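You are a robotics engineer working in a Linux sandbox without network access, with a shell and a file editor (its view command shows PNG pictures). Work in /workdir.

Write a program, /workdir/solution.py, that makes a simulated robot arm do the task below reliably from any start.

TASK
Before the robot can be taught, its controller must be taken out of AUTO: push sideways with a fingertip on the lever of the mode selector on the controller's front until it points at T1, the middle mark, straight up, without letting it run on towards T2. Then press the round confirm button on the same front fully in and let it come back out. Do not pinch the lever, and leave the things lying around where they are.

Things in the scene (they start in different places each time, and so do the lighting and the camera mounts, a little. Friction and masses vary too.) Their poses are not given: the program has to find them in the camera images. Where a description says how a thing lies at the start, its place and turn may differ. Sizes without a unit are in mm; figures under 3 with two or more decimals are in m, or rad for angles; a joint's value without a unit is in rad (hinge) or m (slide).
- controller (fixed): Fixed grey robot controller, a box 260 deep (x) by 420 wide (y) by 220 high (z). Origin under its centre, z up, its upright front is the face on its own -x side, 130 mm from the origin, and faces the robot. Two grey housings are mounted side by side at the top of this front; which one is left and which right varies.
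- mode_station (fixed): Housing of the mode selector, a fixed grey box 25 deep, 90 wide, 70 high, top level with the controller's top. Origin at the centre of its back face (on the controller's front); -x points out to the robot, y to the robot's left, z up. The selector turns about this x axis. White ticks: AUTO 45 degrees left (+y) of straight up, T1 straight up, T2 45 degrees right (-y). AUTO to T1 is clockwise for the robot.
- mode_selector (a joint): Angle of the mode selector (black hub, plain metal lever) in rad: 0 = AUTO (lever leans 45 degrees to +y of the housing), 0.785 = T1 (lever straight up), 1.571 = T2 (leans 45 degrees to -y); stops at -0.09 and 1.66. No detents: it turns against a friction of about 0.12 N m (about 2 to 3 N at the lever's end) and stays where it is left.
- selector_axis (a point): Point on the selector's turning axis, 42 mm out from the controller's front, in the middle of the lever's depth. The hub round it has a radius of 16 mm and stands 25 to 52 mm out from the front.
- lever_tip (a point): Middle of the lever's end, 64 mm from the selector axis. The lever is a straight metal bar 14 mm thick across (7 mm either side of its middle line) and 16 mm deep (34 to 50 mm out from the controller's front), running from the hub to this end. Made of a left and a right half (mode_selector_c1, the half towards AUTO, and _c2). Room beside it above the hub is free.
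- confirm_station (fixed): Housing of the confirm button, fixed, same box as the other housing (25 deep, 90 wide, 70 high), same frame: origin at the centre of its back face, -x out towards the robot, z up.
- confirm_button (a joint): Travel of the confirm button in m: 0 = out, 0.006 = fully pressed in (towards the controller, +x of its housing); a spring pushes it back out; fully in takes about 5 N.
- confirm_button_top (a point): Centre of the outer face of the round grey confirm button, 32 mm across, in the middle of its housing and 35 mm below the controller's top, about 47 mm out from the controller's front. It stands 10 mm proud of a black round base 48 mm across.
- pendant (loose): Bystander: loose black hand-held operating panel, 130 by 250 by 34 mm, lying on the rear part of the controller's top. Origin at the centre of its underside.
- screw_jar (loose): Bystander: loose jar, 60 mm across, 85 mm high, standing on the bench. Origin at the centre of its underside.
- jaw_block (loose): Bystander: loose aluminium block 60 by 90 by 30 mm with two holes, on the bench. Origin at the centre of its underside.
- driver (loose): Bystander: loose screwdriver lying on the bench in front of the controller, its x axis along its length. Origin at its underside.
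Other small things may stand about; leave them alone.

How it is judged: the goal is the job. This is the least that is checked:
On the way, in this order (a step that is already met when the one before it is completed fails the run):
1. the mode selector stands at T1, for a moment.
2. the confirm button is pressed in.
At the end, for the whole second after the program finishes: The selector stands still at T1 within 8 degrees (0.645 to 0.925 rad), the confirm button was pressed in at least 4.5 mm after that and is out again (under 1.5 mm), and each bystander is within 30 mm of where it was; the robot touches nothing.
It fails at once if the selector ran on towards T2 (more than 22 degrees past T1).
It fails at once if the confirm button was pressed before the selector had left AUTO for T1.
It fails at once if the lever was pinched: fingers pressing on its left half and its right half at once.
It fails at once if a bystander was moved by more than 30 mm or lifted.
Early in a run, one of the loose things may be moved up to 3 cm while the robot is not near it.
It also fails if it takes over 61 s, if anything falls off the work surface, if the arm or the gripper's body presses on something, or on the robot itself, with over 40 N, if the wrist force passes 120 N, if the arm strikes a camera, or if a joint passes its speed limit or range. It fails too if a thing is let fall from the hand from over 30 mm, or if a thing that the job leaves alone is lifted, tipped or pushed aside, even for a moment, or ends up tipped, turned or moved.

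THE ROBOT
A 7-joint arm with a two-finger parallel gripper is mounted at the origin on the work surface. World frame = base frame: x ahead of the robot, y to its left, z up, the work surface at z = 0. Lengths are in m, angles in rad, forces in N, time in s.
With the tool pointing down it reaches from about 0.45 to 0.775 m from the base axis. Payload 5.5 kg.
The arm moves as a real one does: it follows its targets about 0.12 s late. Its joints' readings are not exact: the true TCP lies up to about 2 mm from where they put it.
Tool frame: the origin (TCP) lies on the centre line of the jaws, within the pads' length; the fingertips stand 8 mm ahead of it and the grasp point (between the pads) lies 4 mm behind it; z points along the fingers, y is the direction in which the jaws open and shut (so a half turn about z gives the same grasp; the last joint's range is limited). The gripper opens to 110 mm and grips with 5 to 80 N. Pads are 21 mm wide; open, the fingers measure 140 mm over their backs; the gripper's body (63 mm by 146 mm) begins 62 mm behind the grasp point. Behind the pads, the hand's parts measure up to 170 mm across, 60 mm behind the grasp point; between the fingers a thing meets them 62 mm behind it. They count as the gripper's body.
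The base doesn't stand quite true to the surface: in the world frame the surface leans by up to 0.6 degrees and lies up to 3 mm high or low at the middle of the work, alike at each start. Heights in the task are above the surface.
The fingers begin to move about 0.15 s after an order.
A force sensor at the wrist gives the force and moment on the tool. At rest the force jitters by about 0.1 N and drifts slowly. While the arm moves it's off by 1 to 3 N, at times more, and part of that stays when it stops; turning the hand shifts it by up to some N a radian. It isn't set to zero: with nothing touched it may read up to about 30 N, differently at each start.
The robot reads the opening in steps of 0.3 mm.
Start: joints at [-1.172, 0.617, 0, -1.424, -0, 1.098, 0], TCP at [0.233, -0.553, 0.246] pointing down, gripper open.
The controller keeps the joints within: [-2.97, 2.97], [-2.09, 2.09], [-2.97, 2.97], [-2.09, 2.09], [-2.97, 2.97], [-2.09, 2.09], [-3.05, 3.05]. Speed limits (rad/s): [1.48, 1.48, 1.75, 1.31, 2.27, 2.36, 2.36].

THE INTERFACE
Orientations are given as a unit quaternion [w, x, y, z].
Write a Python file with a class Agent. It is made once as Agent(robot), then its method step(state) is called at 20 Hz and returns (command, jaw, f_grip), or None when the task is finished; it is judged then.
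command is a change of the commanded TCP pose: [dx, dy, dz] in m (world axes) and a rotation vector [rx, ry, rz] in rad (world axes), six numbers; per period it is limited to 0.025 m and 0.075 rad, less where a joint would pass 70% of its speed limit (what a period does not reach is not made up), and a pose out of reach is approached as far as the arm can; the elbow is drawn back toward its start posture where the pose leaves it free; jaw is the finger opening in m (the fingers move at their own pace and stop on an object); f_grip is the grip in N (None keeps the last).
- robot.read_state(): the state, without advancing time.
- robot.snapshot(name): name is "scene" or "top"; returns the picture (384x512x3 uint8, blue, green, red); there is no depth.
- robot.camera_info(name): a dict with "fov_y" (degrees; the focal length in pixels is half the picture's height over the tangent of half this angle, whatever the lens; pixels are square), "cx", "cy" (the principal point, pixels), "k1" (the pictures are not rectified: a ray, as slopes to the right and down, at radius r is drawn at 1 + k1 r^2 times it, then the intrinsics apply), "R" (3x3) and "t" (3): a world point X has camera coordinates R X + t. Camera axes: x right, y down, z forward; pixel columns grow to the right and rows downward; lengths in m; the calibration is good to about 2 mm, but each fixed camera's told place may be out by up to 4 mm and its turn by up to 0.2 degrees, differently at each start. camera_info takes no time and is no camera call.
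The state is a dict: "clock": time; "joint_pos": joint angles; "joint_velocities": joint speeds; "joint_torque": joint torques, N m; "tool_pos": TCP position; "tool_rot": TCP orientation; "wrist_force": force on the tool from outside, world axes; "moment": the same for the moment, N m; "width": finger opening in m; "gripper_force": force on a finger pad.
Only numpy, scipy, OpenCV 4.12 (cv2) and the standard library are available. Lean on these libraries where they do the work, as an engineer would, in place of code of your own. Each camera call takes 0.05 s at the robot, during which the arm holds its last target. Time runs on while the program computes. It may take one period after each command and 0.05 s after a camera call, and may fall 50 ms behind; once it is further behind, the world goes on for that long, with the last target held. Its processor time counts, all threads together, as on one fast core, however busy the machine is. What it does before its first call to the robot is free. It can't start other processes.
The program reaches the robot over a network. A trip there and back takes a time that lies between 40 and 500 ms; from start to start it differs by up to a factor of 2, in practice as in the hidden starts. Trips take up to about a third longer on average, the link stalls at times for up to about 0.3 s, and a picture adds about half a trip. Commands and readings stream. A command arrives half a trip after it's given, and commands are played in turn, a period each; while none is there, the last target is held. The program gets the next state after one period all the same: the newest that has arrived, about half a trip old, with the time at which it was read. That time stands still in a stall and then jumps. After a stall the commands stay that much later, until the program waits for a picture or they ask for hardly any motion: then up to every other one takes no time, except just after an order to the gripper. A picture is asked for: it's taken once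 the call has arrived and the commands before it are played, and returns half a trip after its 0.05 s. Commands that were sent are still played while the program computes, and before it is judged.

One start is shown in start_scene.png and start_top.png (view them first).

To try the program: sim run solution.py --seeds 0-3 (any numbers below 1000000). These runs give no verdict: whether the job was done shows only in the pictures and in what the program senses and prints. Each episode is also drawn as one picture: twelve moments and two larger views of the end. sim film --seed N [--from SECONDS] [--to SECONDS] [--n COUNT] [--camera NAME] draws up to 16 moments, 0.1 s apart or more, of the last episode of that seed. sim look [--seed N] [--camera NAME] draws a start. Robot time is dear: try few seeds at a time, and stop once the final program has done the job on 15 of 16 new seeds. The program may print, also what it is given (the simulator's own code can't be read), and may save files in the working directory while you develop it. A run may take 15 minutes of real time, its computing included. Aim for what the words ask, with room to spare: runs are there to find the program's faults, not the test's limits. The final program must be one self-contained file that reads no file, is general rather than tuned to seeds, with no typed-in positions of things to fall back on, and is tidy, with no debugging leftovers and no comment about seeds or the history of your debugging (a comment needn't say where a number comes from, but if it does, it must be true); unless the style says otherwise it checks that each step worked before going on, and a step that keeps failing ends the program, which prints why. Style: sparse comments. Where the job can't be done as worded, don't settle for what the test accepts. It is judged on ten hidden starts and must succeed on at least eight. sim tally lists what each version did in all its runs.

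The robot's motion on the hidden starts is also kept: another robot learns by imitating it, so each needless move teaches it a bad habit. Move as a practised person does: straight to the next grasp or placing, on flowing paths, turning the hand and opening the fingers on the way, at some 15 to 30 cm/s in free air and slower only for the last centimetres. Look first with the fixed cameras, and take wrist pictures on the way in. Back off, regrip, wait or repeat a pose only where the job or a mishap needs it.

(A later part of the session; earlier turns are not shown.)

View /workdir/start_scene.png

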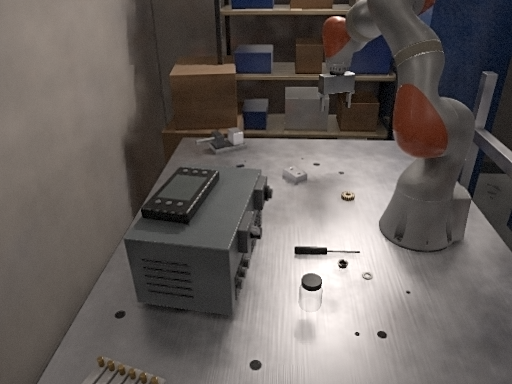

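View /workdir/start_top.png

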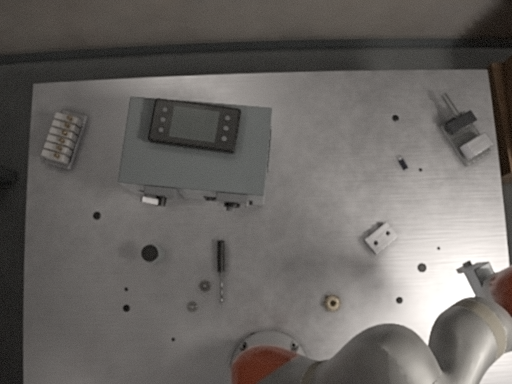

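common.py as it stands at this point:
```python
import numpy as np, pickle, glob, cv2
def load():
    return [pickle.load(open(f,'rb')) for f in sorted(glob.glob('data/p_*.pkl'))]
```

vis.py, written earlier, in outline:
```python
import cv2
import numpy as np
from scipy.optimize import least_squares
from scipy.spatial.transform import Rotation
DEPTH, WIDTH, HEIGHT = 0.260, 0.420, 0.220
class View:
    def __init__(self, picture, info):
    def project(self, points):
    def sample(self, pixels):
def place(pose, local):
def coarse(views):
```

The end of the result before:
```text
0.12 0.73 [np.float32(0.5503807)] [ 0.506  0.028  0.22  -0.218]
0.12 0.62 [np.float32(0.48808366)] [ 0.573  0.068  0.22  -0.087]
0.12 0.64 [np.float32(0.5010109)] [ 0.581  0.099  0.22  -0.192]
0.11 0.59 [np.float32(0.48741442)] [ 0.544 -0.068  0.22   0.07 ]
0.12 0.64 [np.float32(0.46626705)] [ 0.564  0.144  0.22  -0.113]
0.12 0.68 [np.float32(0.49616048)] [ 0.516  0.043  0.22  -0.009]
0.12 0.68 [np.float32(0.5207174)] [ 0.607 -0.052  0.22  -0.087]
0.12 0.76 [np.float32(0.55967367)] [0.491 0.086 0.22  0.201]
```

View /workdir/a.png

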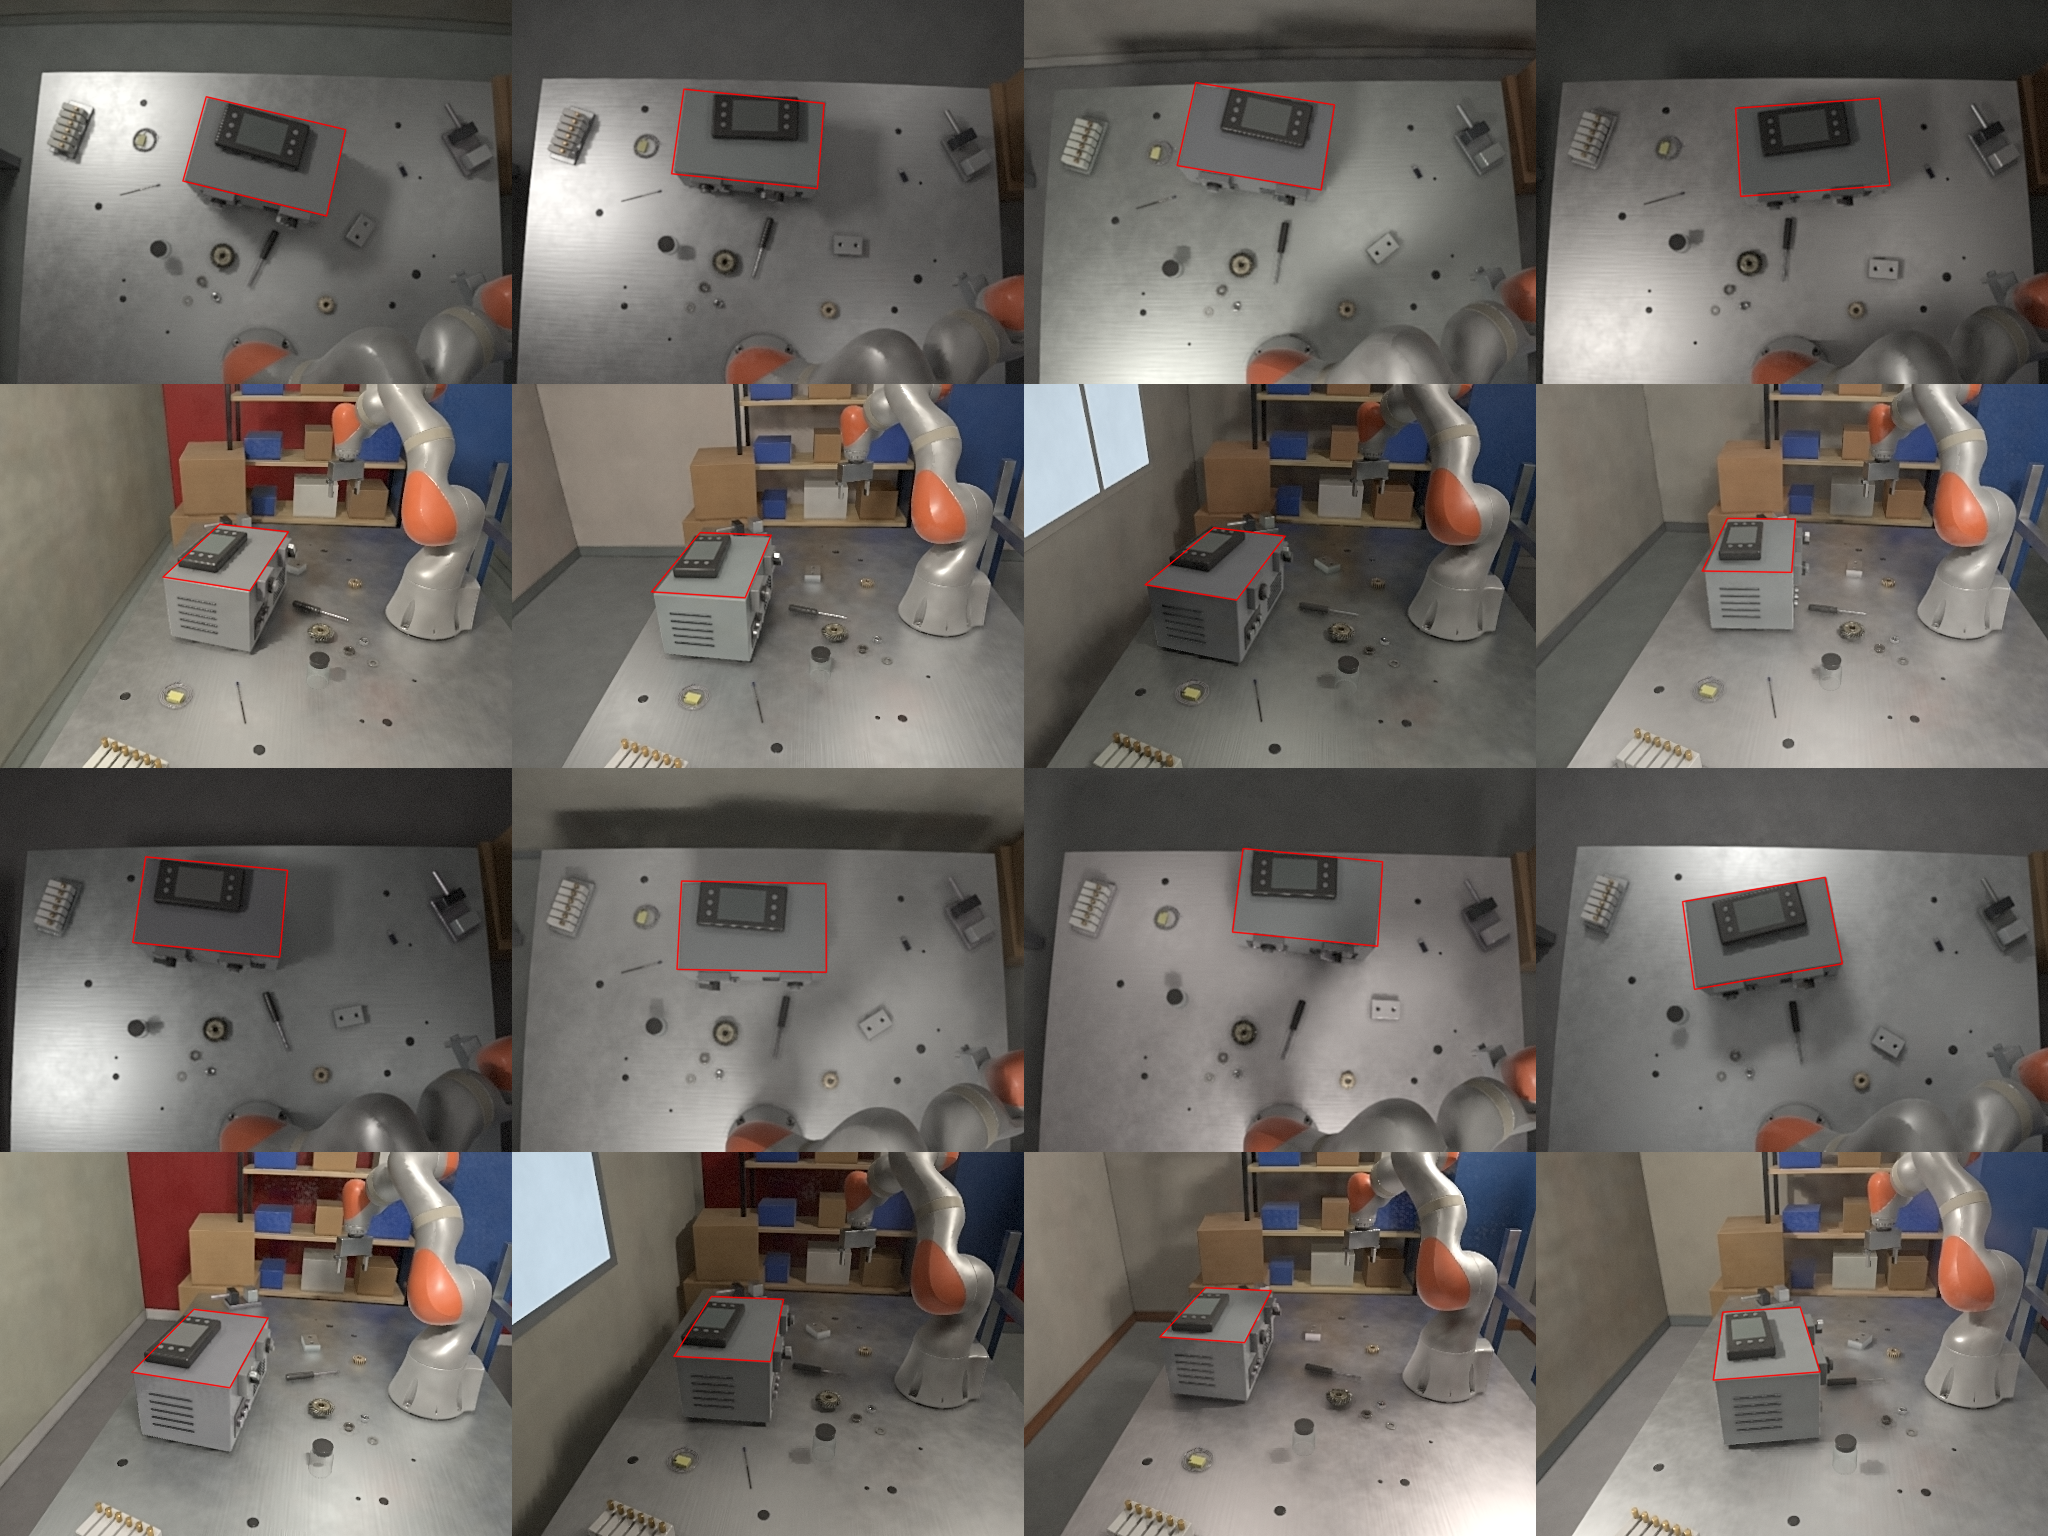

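```bash
cd /workdir; cat >> vis.py <<'E'

def box_edges(view, pose):
    w, h = WIDTH / 2, HEIGHT - 0.02
    top = np.array([[0, -w, 0], [0, w, 0], [DEPTH, w, 0], [DEPTH, -w, 0]])
    edges = [(top[i], top[(i + 1) % 4]) for i in range(4)]
    eye = place(np.array([0, 0, 0, -pose[3]]), view.eye - pose[:3])
    if eye[1] > w + 0.2:
        edges += [(c, c - [0, 0, h]) for c in top[1:3]]
    return edges

def find_edge(view, pose, a, b, reach):
    """Points of the model edge a-b, with the image normal and the edge's place seen along it."""
    ends = view.project(place(pose, [a, b]))
    length = np.linalg.norm(ends[1] - ends[0])
    normal = (ends[1] - ends[0])[::-1] * [1, -1] / length
    pieces, per = max(2, int(length / 10)), 8
    local = a + np.linspace(0.04, 0.96, pieces * per)[:, None] * (b - a)
    offsets = np.arange(-reach - 0.5, reach + 0.51, 0.125)
    pixels = view.project(place(pose, local))
    profile = view.sample(pixels[:, None] + offsets[:, None] * normal).reshape(pieces, per, -1, 3).mean(1)
    slope = np.sqrt(np.mean((profile[:, 8:] - profile[:, :-8]) ** 2, -1))
    peak = slope.argmax(1)
    weight = slope.max(1) / (slope.max(1) + 0.04) * (peak > 0) * (peak < slope.shape[1] - 1)
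    seen = pixels.reshape(pieces, per, 2).mean(1) @ normal + offsets[4:-4][peak]
    return local.reshape(pieces, per, 3).mean(1), np.tile(normal, (pieces, 1)), seen, weight

def refine(views, pose):
    params = np.append(pose, np.zeros(2 * len(views)))
    for reach in (4, 2.5, 1.5):
        found = [[np.concatenate(c) for c in zip(*(find_edge(w, params[:4], a, b, reach) for a, b in box_edges(w, params[:4])))] for w in views]
        def misfit(p):
            out = []
            for w, shift, (local, normal, seen, weight) in zip(views, p[4:].reshape(-1, 2), found):
                w.shift = shift
                out.append(weight * (np.sum(w.project(place(p[:4], local)) * normal, 1) - seen) / 0.4)
            return np.concatenate(out)
        def soft(p):
            r = misfit(p)
            return np.concatenate([np.sign(r) * np.sqrt(np.log1p(r * r)), p[4:] / 1.0, [(p[2] - HEIGHT) / 0.003]])
        params = least_squares(soft, params, x_scale=[.003] * 3 + [.01] + [1] * 4, ftol=1e-5).x
        r = misfit(params)
    weight = np.concatenate([f[3] for f in found])
    return params[:4], np.mean((np.abs(r) < 1.5 * weight) & (weight > 0.3))
E
cat > t2.py <<'E'
from common import *; from vis import *; import time
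np.set_printoptions(suppress=True,precision=4,linewidth=150)
cv2.setNumThreads(1)
D=load();T=[];S=[]
for d in D:
    V=[View(d[n],d[n+'_info']) for n in ('top','scene')]
    b=coarse(V);p=b[0][1]
    t=time.process_time()
    p,q=refine(V,p)
    print(round(time.process_time()-t,2),p,round(q,2),V[0].shift,V[1].shift)
    g=np.stack(np.meshgrid(np.arange(.03,-.08,-.0005),np.arange(.23,-.23,-.0005),[0.],indexing='ij'),-1)[:,:,0]
    im=np.exp(V[0].sample(V[0].project(place(p,g))))-12
    im=np.clip(im*220/np.percentile(im,98),0,255).astype('uint8')
    im[60,::4]=(0,0,255);im[110,::8]=(0,0,255);im[::4,40]=(0,0,255);im[::4,880]=(0,0,255)
    T.append(im)
    im=cv2.resize(d['scene'],None,fx=3,fy=3,interpolation=cv2.INTER_CUBIC)
    for a,b in box_edges(V[1],p):
        for u in V[1].project(place(p,np.linspace(a,b,25))): cv2.circle(im,tuple(np.round(u*3+1).astype(int)),1,(0,0,255),-1)
    S.append(im[380:930,360:870])
cv2.imwrite('a.png',np.vstack([np.hstack(T[i:i+2]) for i in (0,2,4,6)]))
cv2.imwrite('b.png',np.vstack([np.hstack(S[i:i+4]) for i in (0,4)]))
E
python3 t2.py
```

View /workdir/a.png

View /workdir/b.png

```text
0.03 [ 0.5089  0.0269  0.2122 -0.2249] 0.65 [0.5909 0.2859] [ 0.0876 -1.132 ]
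0.02 [ 0.5787  0.064   0.2106 -0.0863] 0.69 [ 0.3982 -1.5133] [1.7481 0.5381]
0.03 [ 0.5816  0.0968  0.2144 -0.2008] 0.56 [-0.9     0.6598] [ 0.436  -1.1589]
0.02 [ 0.5467 -0.0742  0.2172  0.0752] 0.69 [-0.6346 -1.4256] [1.7507 0.229 ]
0.02 [ 0.5621  0.1444  0.2136 -0.122 ] 0.66 [0.1078 0.7557] [-0.3408 -1.6792]
0.02 [ 0.5156  0.0414  0.2147 -0.0003] 0.59 [0.6945 0.0618] [ 0.2051 -0.8603]
0.02 [ 0.6077 -0.048   0.2165 -0.1089] 0.62 [-0.2127 -0.167 ] [ 0.3684 -0.7755]
0.02 [0.4936 0.0796 0.2123 0.1969] 0.6 [-0.8373 -0.3332] [0.8952 0.114 ]
```

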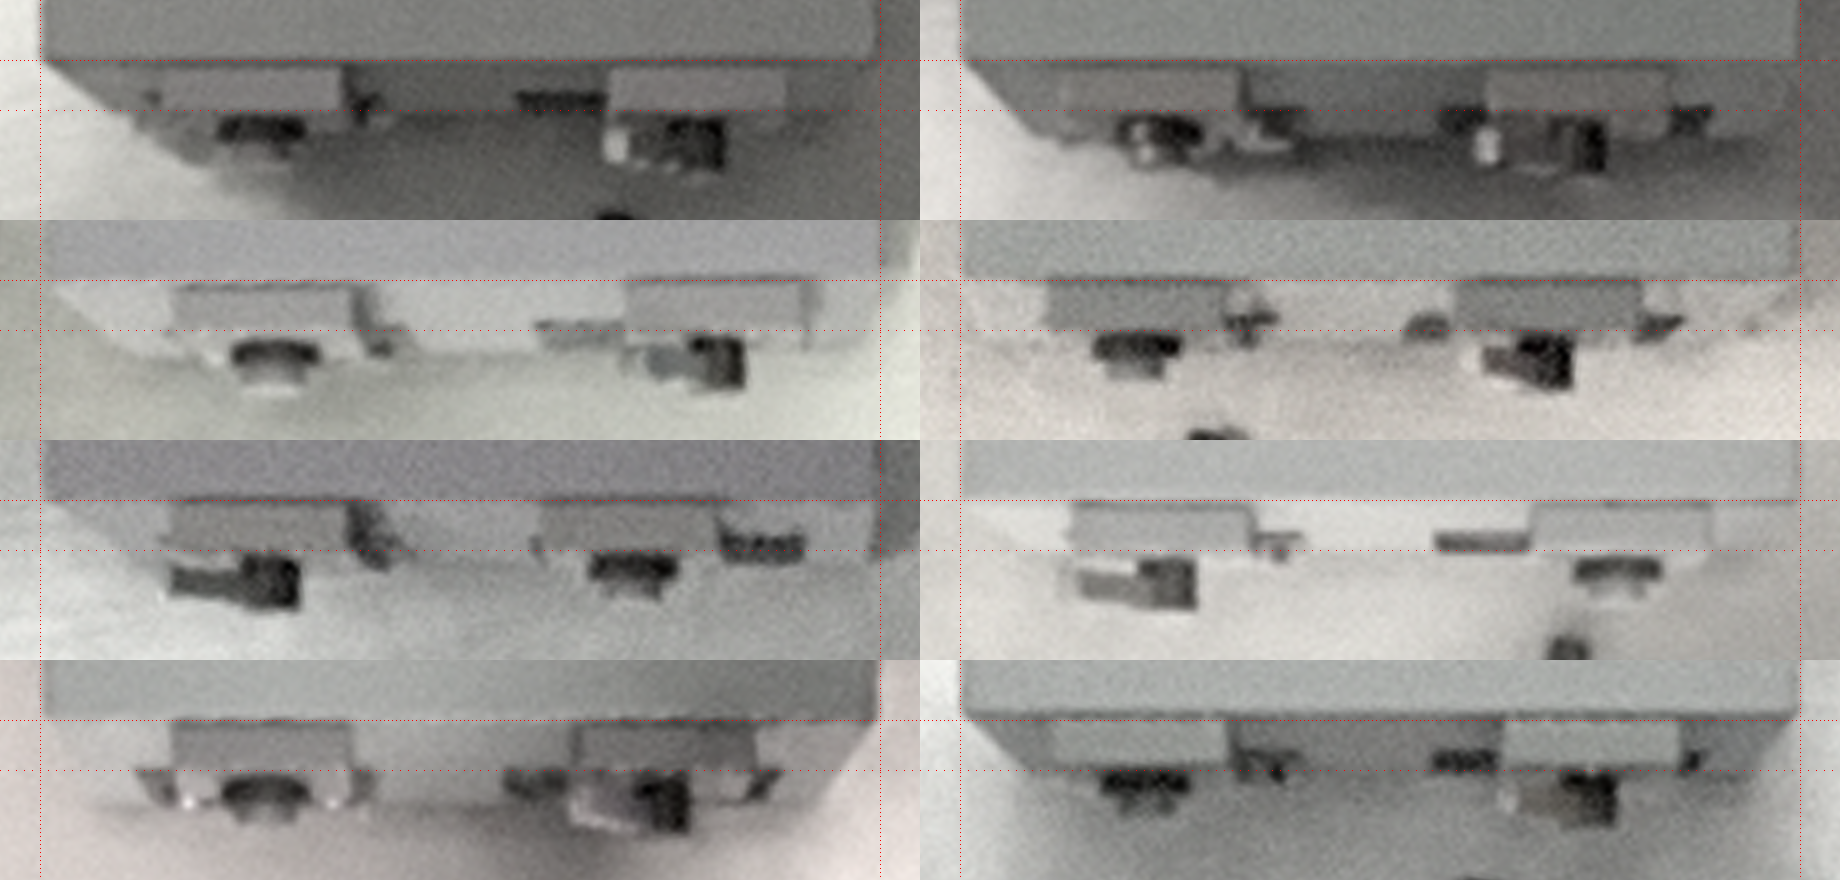

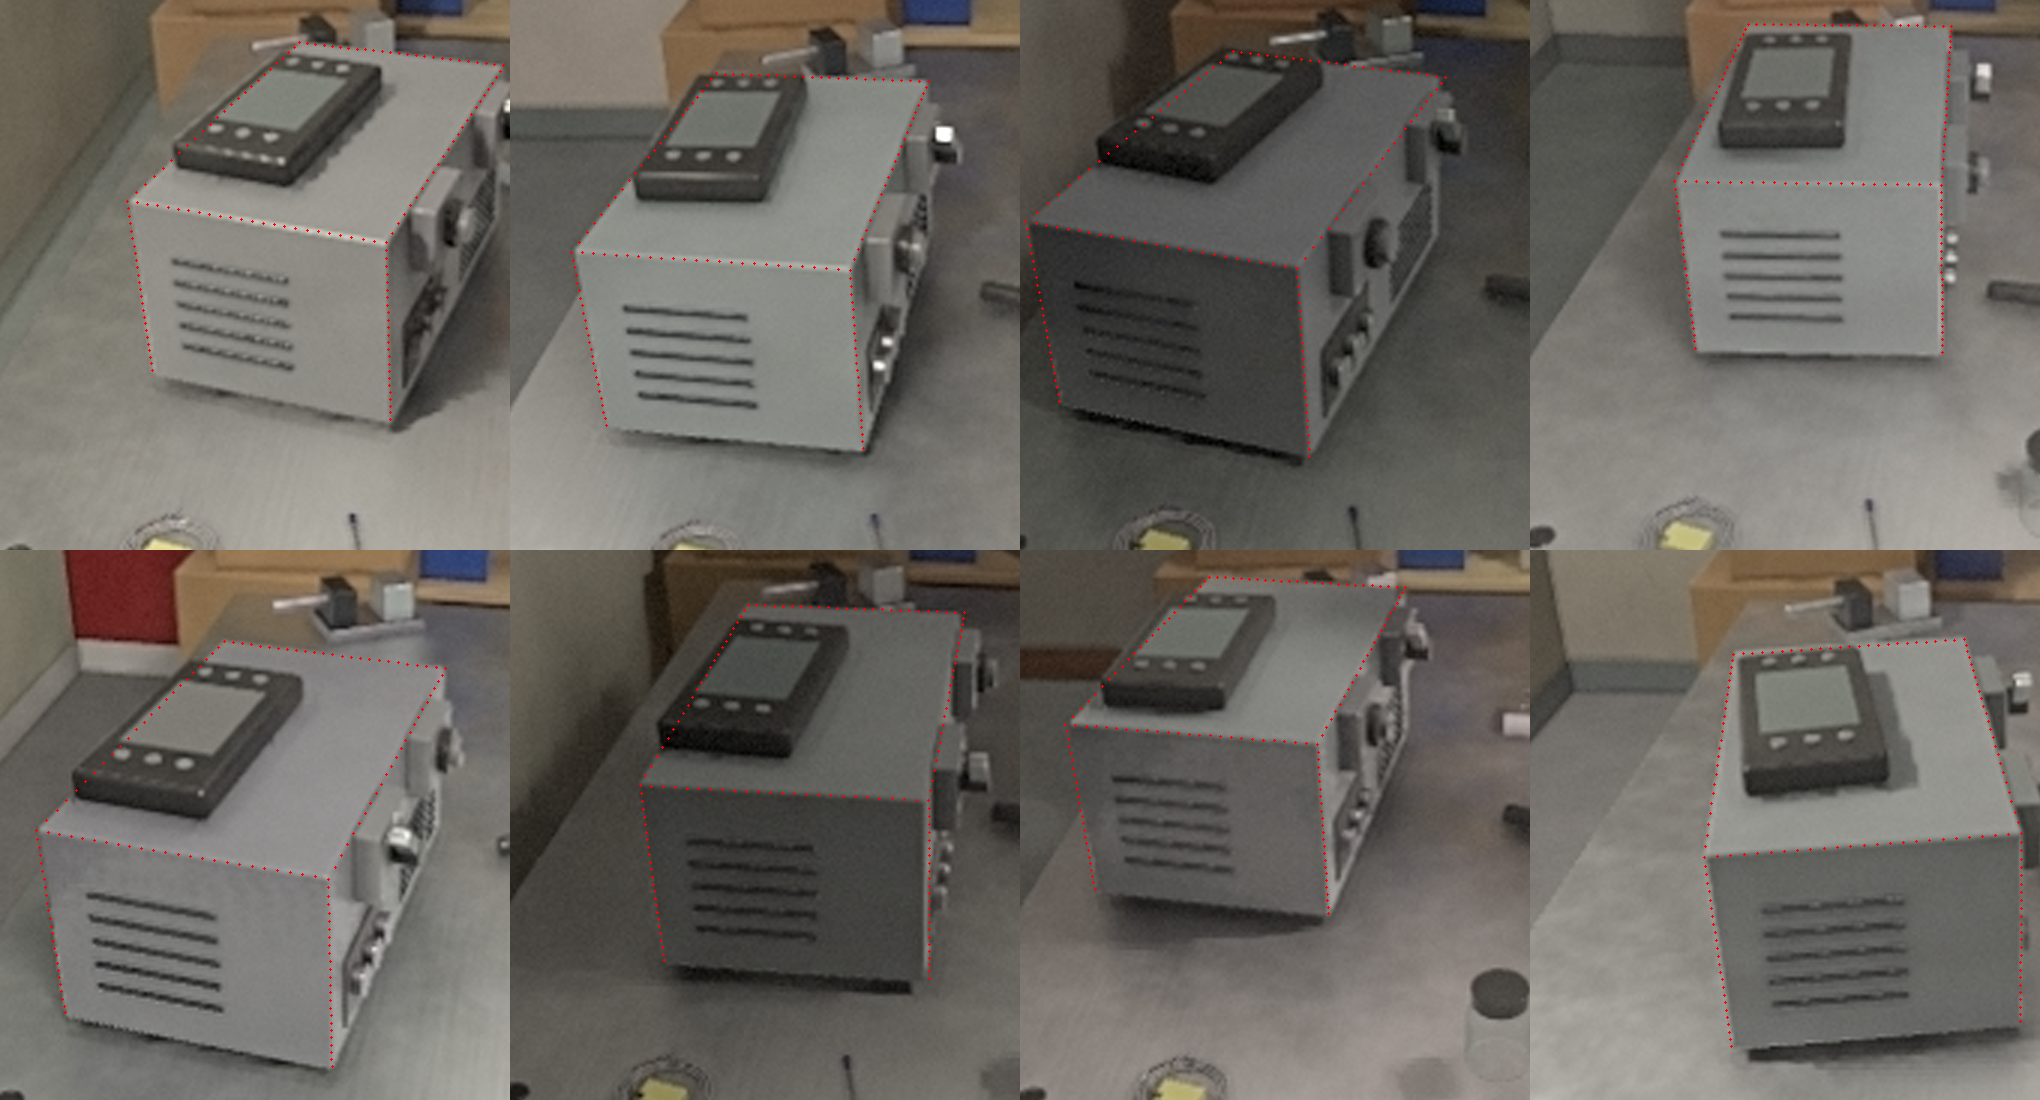

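```bash
cd /workdir; python3 - <<'E'
s=open('vis.py').read()
s=s.replace("""params = np.append(pose, np.zeros(2 * len(views)))""","""params = np.append(pose, np.zeros(1 + 2 * len(views)))""")
s=s.replace("p[4:].reshape(-1, 2)","p[5:].reshape(-1, 2)")
s=s.replace("""                out.append(weight * (np.sum(w.project(place(p[:4], local))""","""                inward = np.isclose(local, [0, -WIDTH / 2, 1]) * 1.0 - np.isclose(local, [DEPTH, WIDTH / 2, 0])
                out.append(weight * (np.sum(w.project(place(p[:4], local + p[4] * inward))""")
s=s.replace("p[4:] / 1.0, [(p[2] - HEIGHT) / 0.003]","p[5:] / 1.0, [(p[2] - HEIGHT) / 0.002, p[4] / 0.002]").replace("[.01] + [1] * 4","[.01, .003] + [1] * 4")
s=s.replace("    return params[:4], np.mean","    print('inset',params[4])\n    return params[:4], np.mean")
s+='''
AXIS_Z = -0.035

def patch(xs, ys, z):
    return np.array([[-x, y, AXIS_Z + z] for x in xs for y in ys], float)

def brightness(view, pose, points, ys):
    local = points + np.outer(ys, [0, 1, 0])[:, None]
    return view.sample(view.project(place(pose, local))).mean((1, 2))

def find_stations(view, pose):
    ys = np.arange(-0.165, 0.1651, 0.0005)
    def level(xs, across, z):
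        return brightness(view, pose, patch(xs, across, z), ys)
    def all_of(*contrasts):
        return np.mean(contrasts, 0) + np.min(contrasts, 0)
    hub_x, base_x = np.linspace(0.030, 0.048, 7), (0.029, 0.031, 0.033)
    lid = level((0.010, 0.018), np.linspace(-0.02, 0.02, 9), 0.035)
    hub = all_of(level(hub_x, (-0.019, -0.022), 0) - level(hub_x, (-0.013, -0.010), 0.005),
                 level(hub_x[4:], (-0.019, -0.022), 0) - level(hub_x[4:], (-0.013, -0.010), 0.005),
                 level((0.056, 0.059), (-0.012, -0.008, -0.004), 0.005) - level((0.045, 0.048), (-0.012, -0.008, -0.004), 0.01),
                 lid - level(hub_x[:3], (-0.012, -0.008, -0.004), 0.01))
    base = all_of(*[level(base_x, s * np.array([0.027, 0.030]), 0) - level(base_x, s * np.array([0.021, 0.018, 0.015]), 0.01) for s in (1, -1)],
                  level((0.043, 0.046), np.linspace(-0.02, 0.02, 9), 0.01) - level(base_x, np.linspace(-0.02, 0.02, 9), 0.02),
                  lid - level(base_x, np.linspace(-0.02, 0.02, 9), 0.02))
    both = np.where(np.abs(ys[:, None] - ys) > 0.09, hub[:, None] + base, -np.inf)
    i, j = np.unravel_index(both.argmax(), both.shape)
    alt=np.where((np.abs(ys[:,None]-ys[i])>0.02)|(np.abs(ys-ys[j])>0.02),both,-9).max()
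    return ys[i], ys[j], hub[i], base[j], both.max()-alt
'''
open('vis.py','w').write(s)
s=open('t2.py').read()
s=s.replace("    T.append(im)","""    st=find_stations(V[0],p);print('    ',np.array(st))
    def mark(l,c):
        u=V[0].project(place(p,np.array(l)));G=V[0].project(place(p,g))
        i,j=np.unravel_index(np.linalg.norm(G-u,axis=-1).argmin(),G.shape[:2]);cv2.circle(im,(int(j),int(i)),2,c,-1)
    for y,r,x,c in((st[0],.016,.052,(0,255,0)),(st[1],.024,.037,(255,0,0))):
        for s in(1,-1): mark([-x,y+s*r,-.035],c);mark([-.025,y+s*.045,0],c);mark([0,y+s*.045,0],c)
    mark([-.042,st[0]+.0502,-.035+.0403],(0,255,255));mark([-.042,st[0]+.0403,-.035+.0502],(0,255,255))
    T.append(im)""").replace("cv2.imwrite('a.png',np.vstack([np.hstack(T[i:i+2]) for i in (0,2,4,6)]))","cv2.imwrite('a.png',np.vstack([np.hstack(T[i:i+2]) for i in range(0,len(T)-1,2)]))")
open('t2.py','w').write(s)
E
python3 t2.py
```

View /workdir/a.png

```text
inset 0.0014910412982586715
0.04 [ 0.5072  0.0304  0.2183 -0.2228] 0.72 [1.4173 0.1896] [-0.2534 -0.6774]
     [-0.119   0.1     1.7924  1.7504  1.2452]
inset 0.0013138570678483544
0.04 [ 0.5761  0.0673  0.217  -0.086 ] 0.74 [ 1.3304 -1.72  ] [1.3002 1.2829]
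     [-0.0985  0.1135  1.8762  1.3245  0.6766]
inset 0.001814718651139132
0.04 [ 0.5799  0.1005  0.2191 -0.1906] 0.73 [0.6908 0.4943] [-0.4502 -1.0509]
     [-0.1245  0.0975  2.0516  1.6738  1.1175]
inset 0.0007665568926904233
0.04 [ 0.5461 -0.0727  0.2202  0.0752] 0.82 [-0.1287 -1.5654] [1.6088 0.4917]
     [-0.0835  0.1215  2.5145  1.7999  1.2921]
inset 0.0014860261520320238
0.05 [ 0.5609  0.1492  0.2185 -0.1168] 0.67 [1.2936 0.3754] [-0.5879 -1.4954]
     [ 0.098  -0.087   2.3625  1.9067  1.5226]
inset 0.00180758574695885
0.04 [ 0.5153  0.0438  0.2181 -0.0043] 0.72 [0.8818 0.3832] [-0.5937 -0.5303]
     [ 0.109  -0.122   1.5014  1.4313  1.1815]
inset 0.0015901778072692295
0.05 [ 0.6053 -0.0457  0.2189 -0.1114] 0.68 [ 0.7454 -0.3076] [ 0.1313 -0.6963]
     [-0.1005  0.099   2.0064  1.6315  0.9652]
inset 0.0022178008209909317
0.04 [0.4918 0.0848 0.2194 0.1959] 0.81 [ 0.8454 -1.1359] [1.0782 1.0161]
     [-0.104   0.1195  1.6584  2.0334  1.5408]
```

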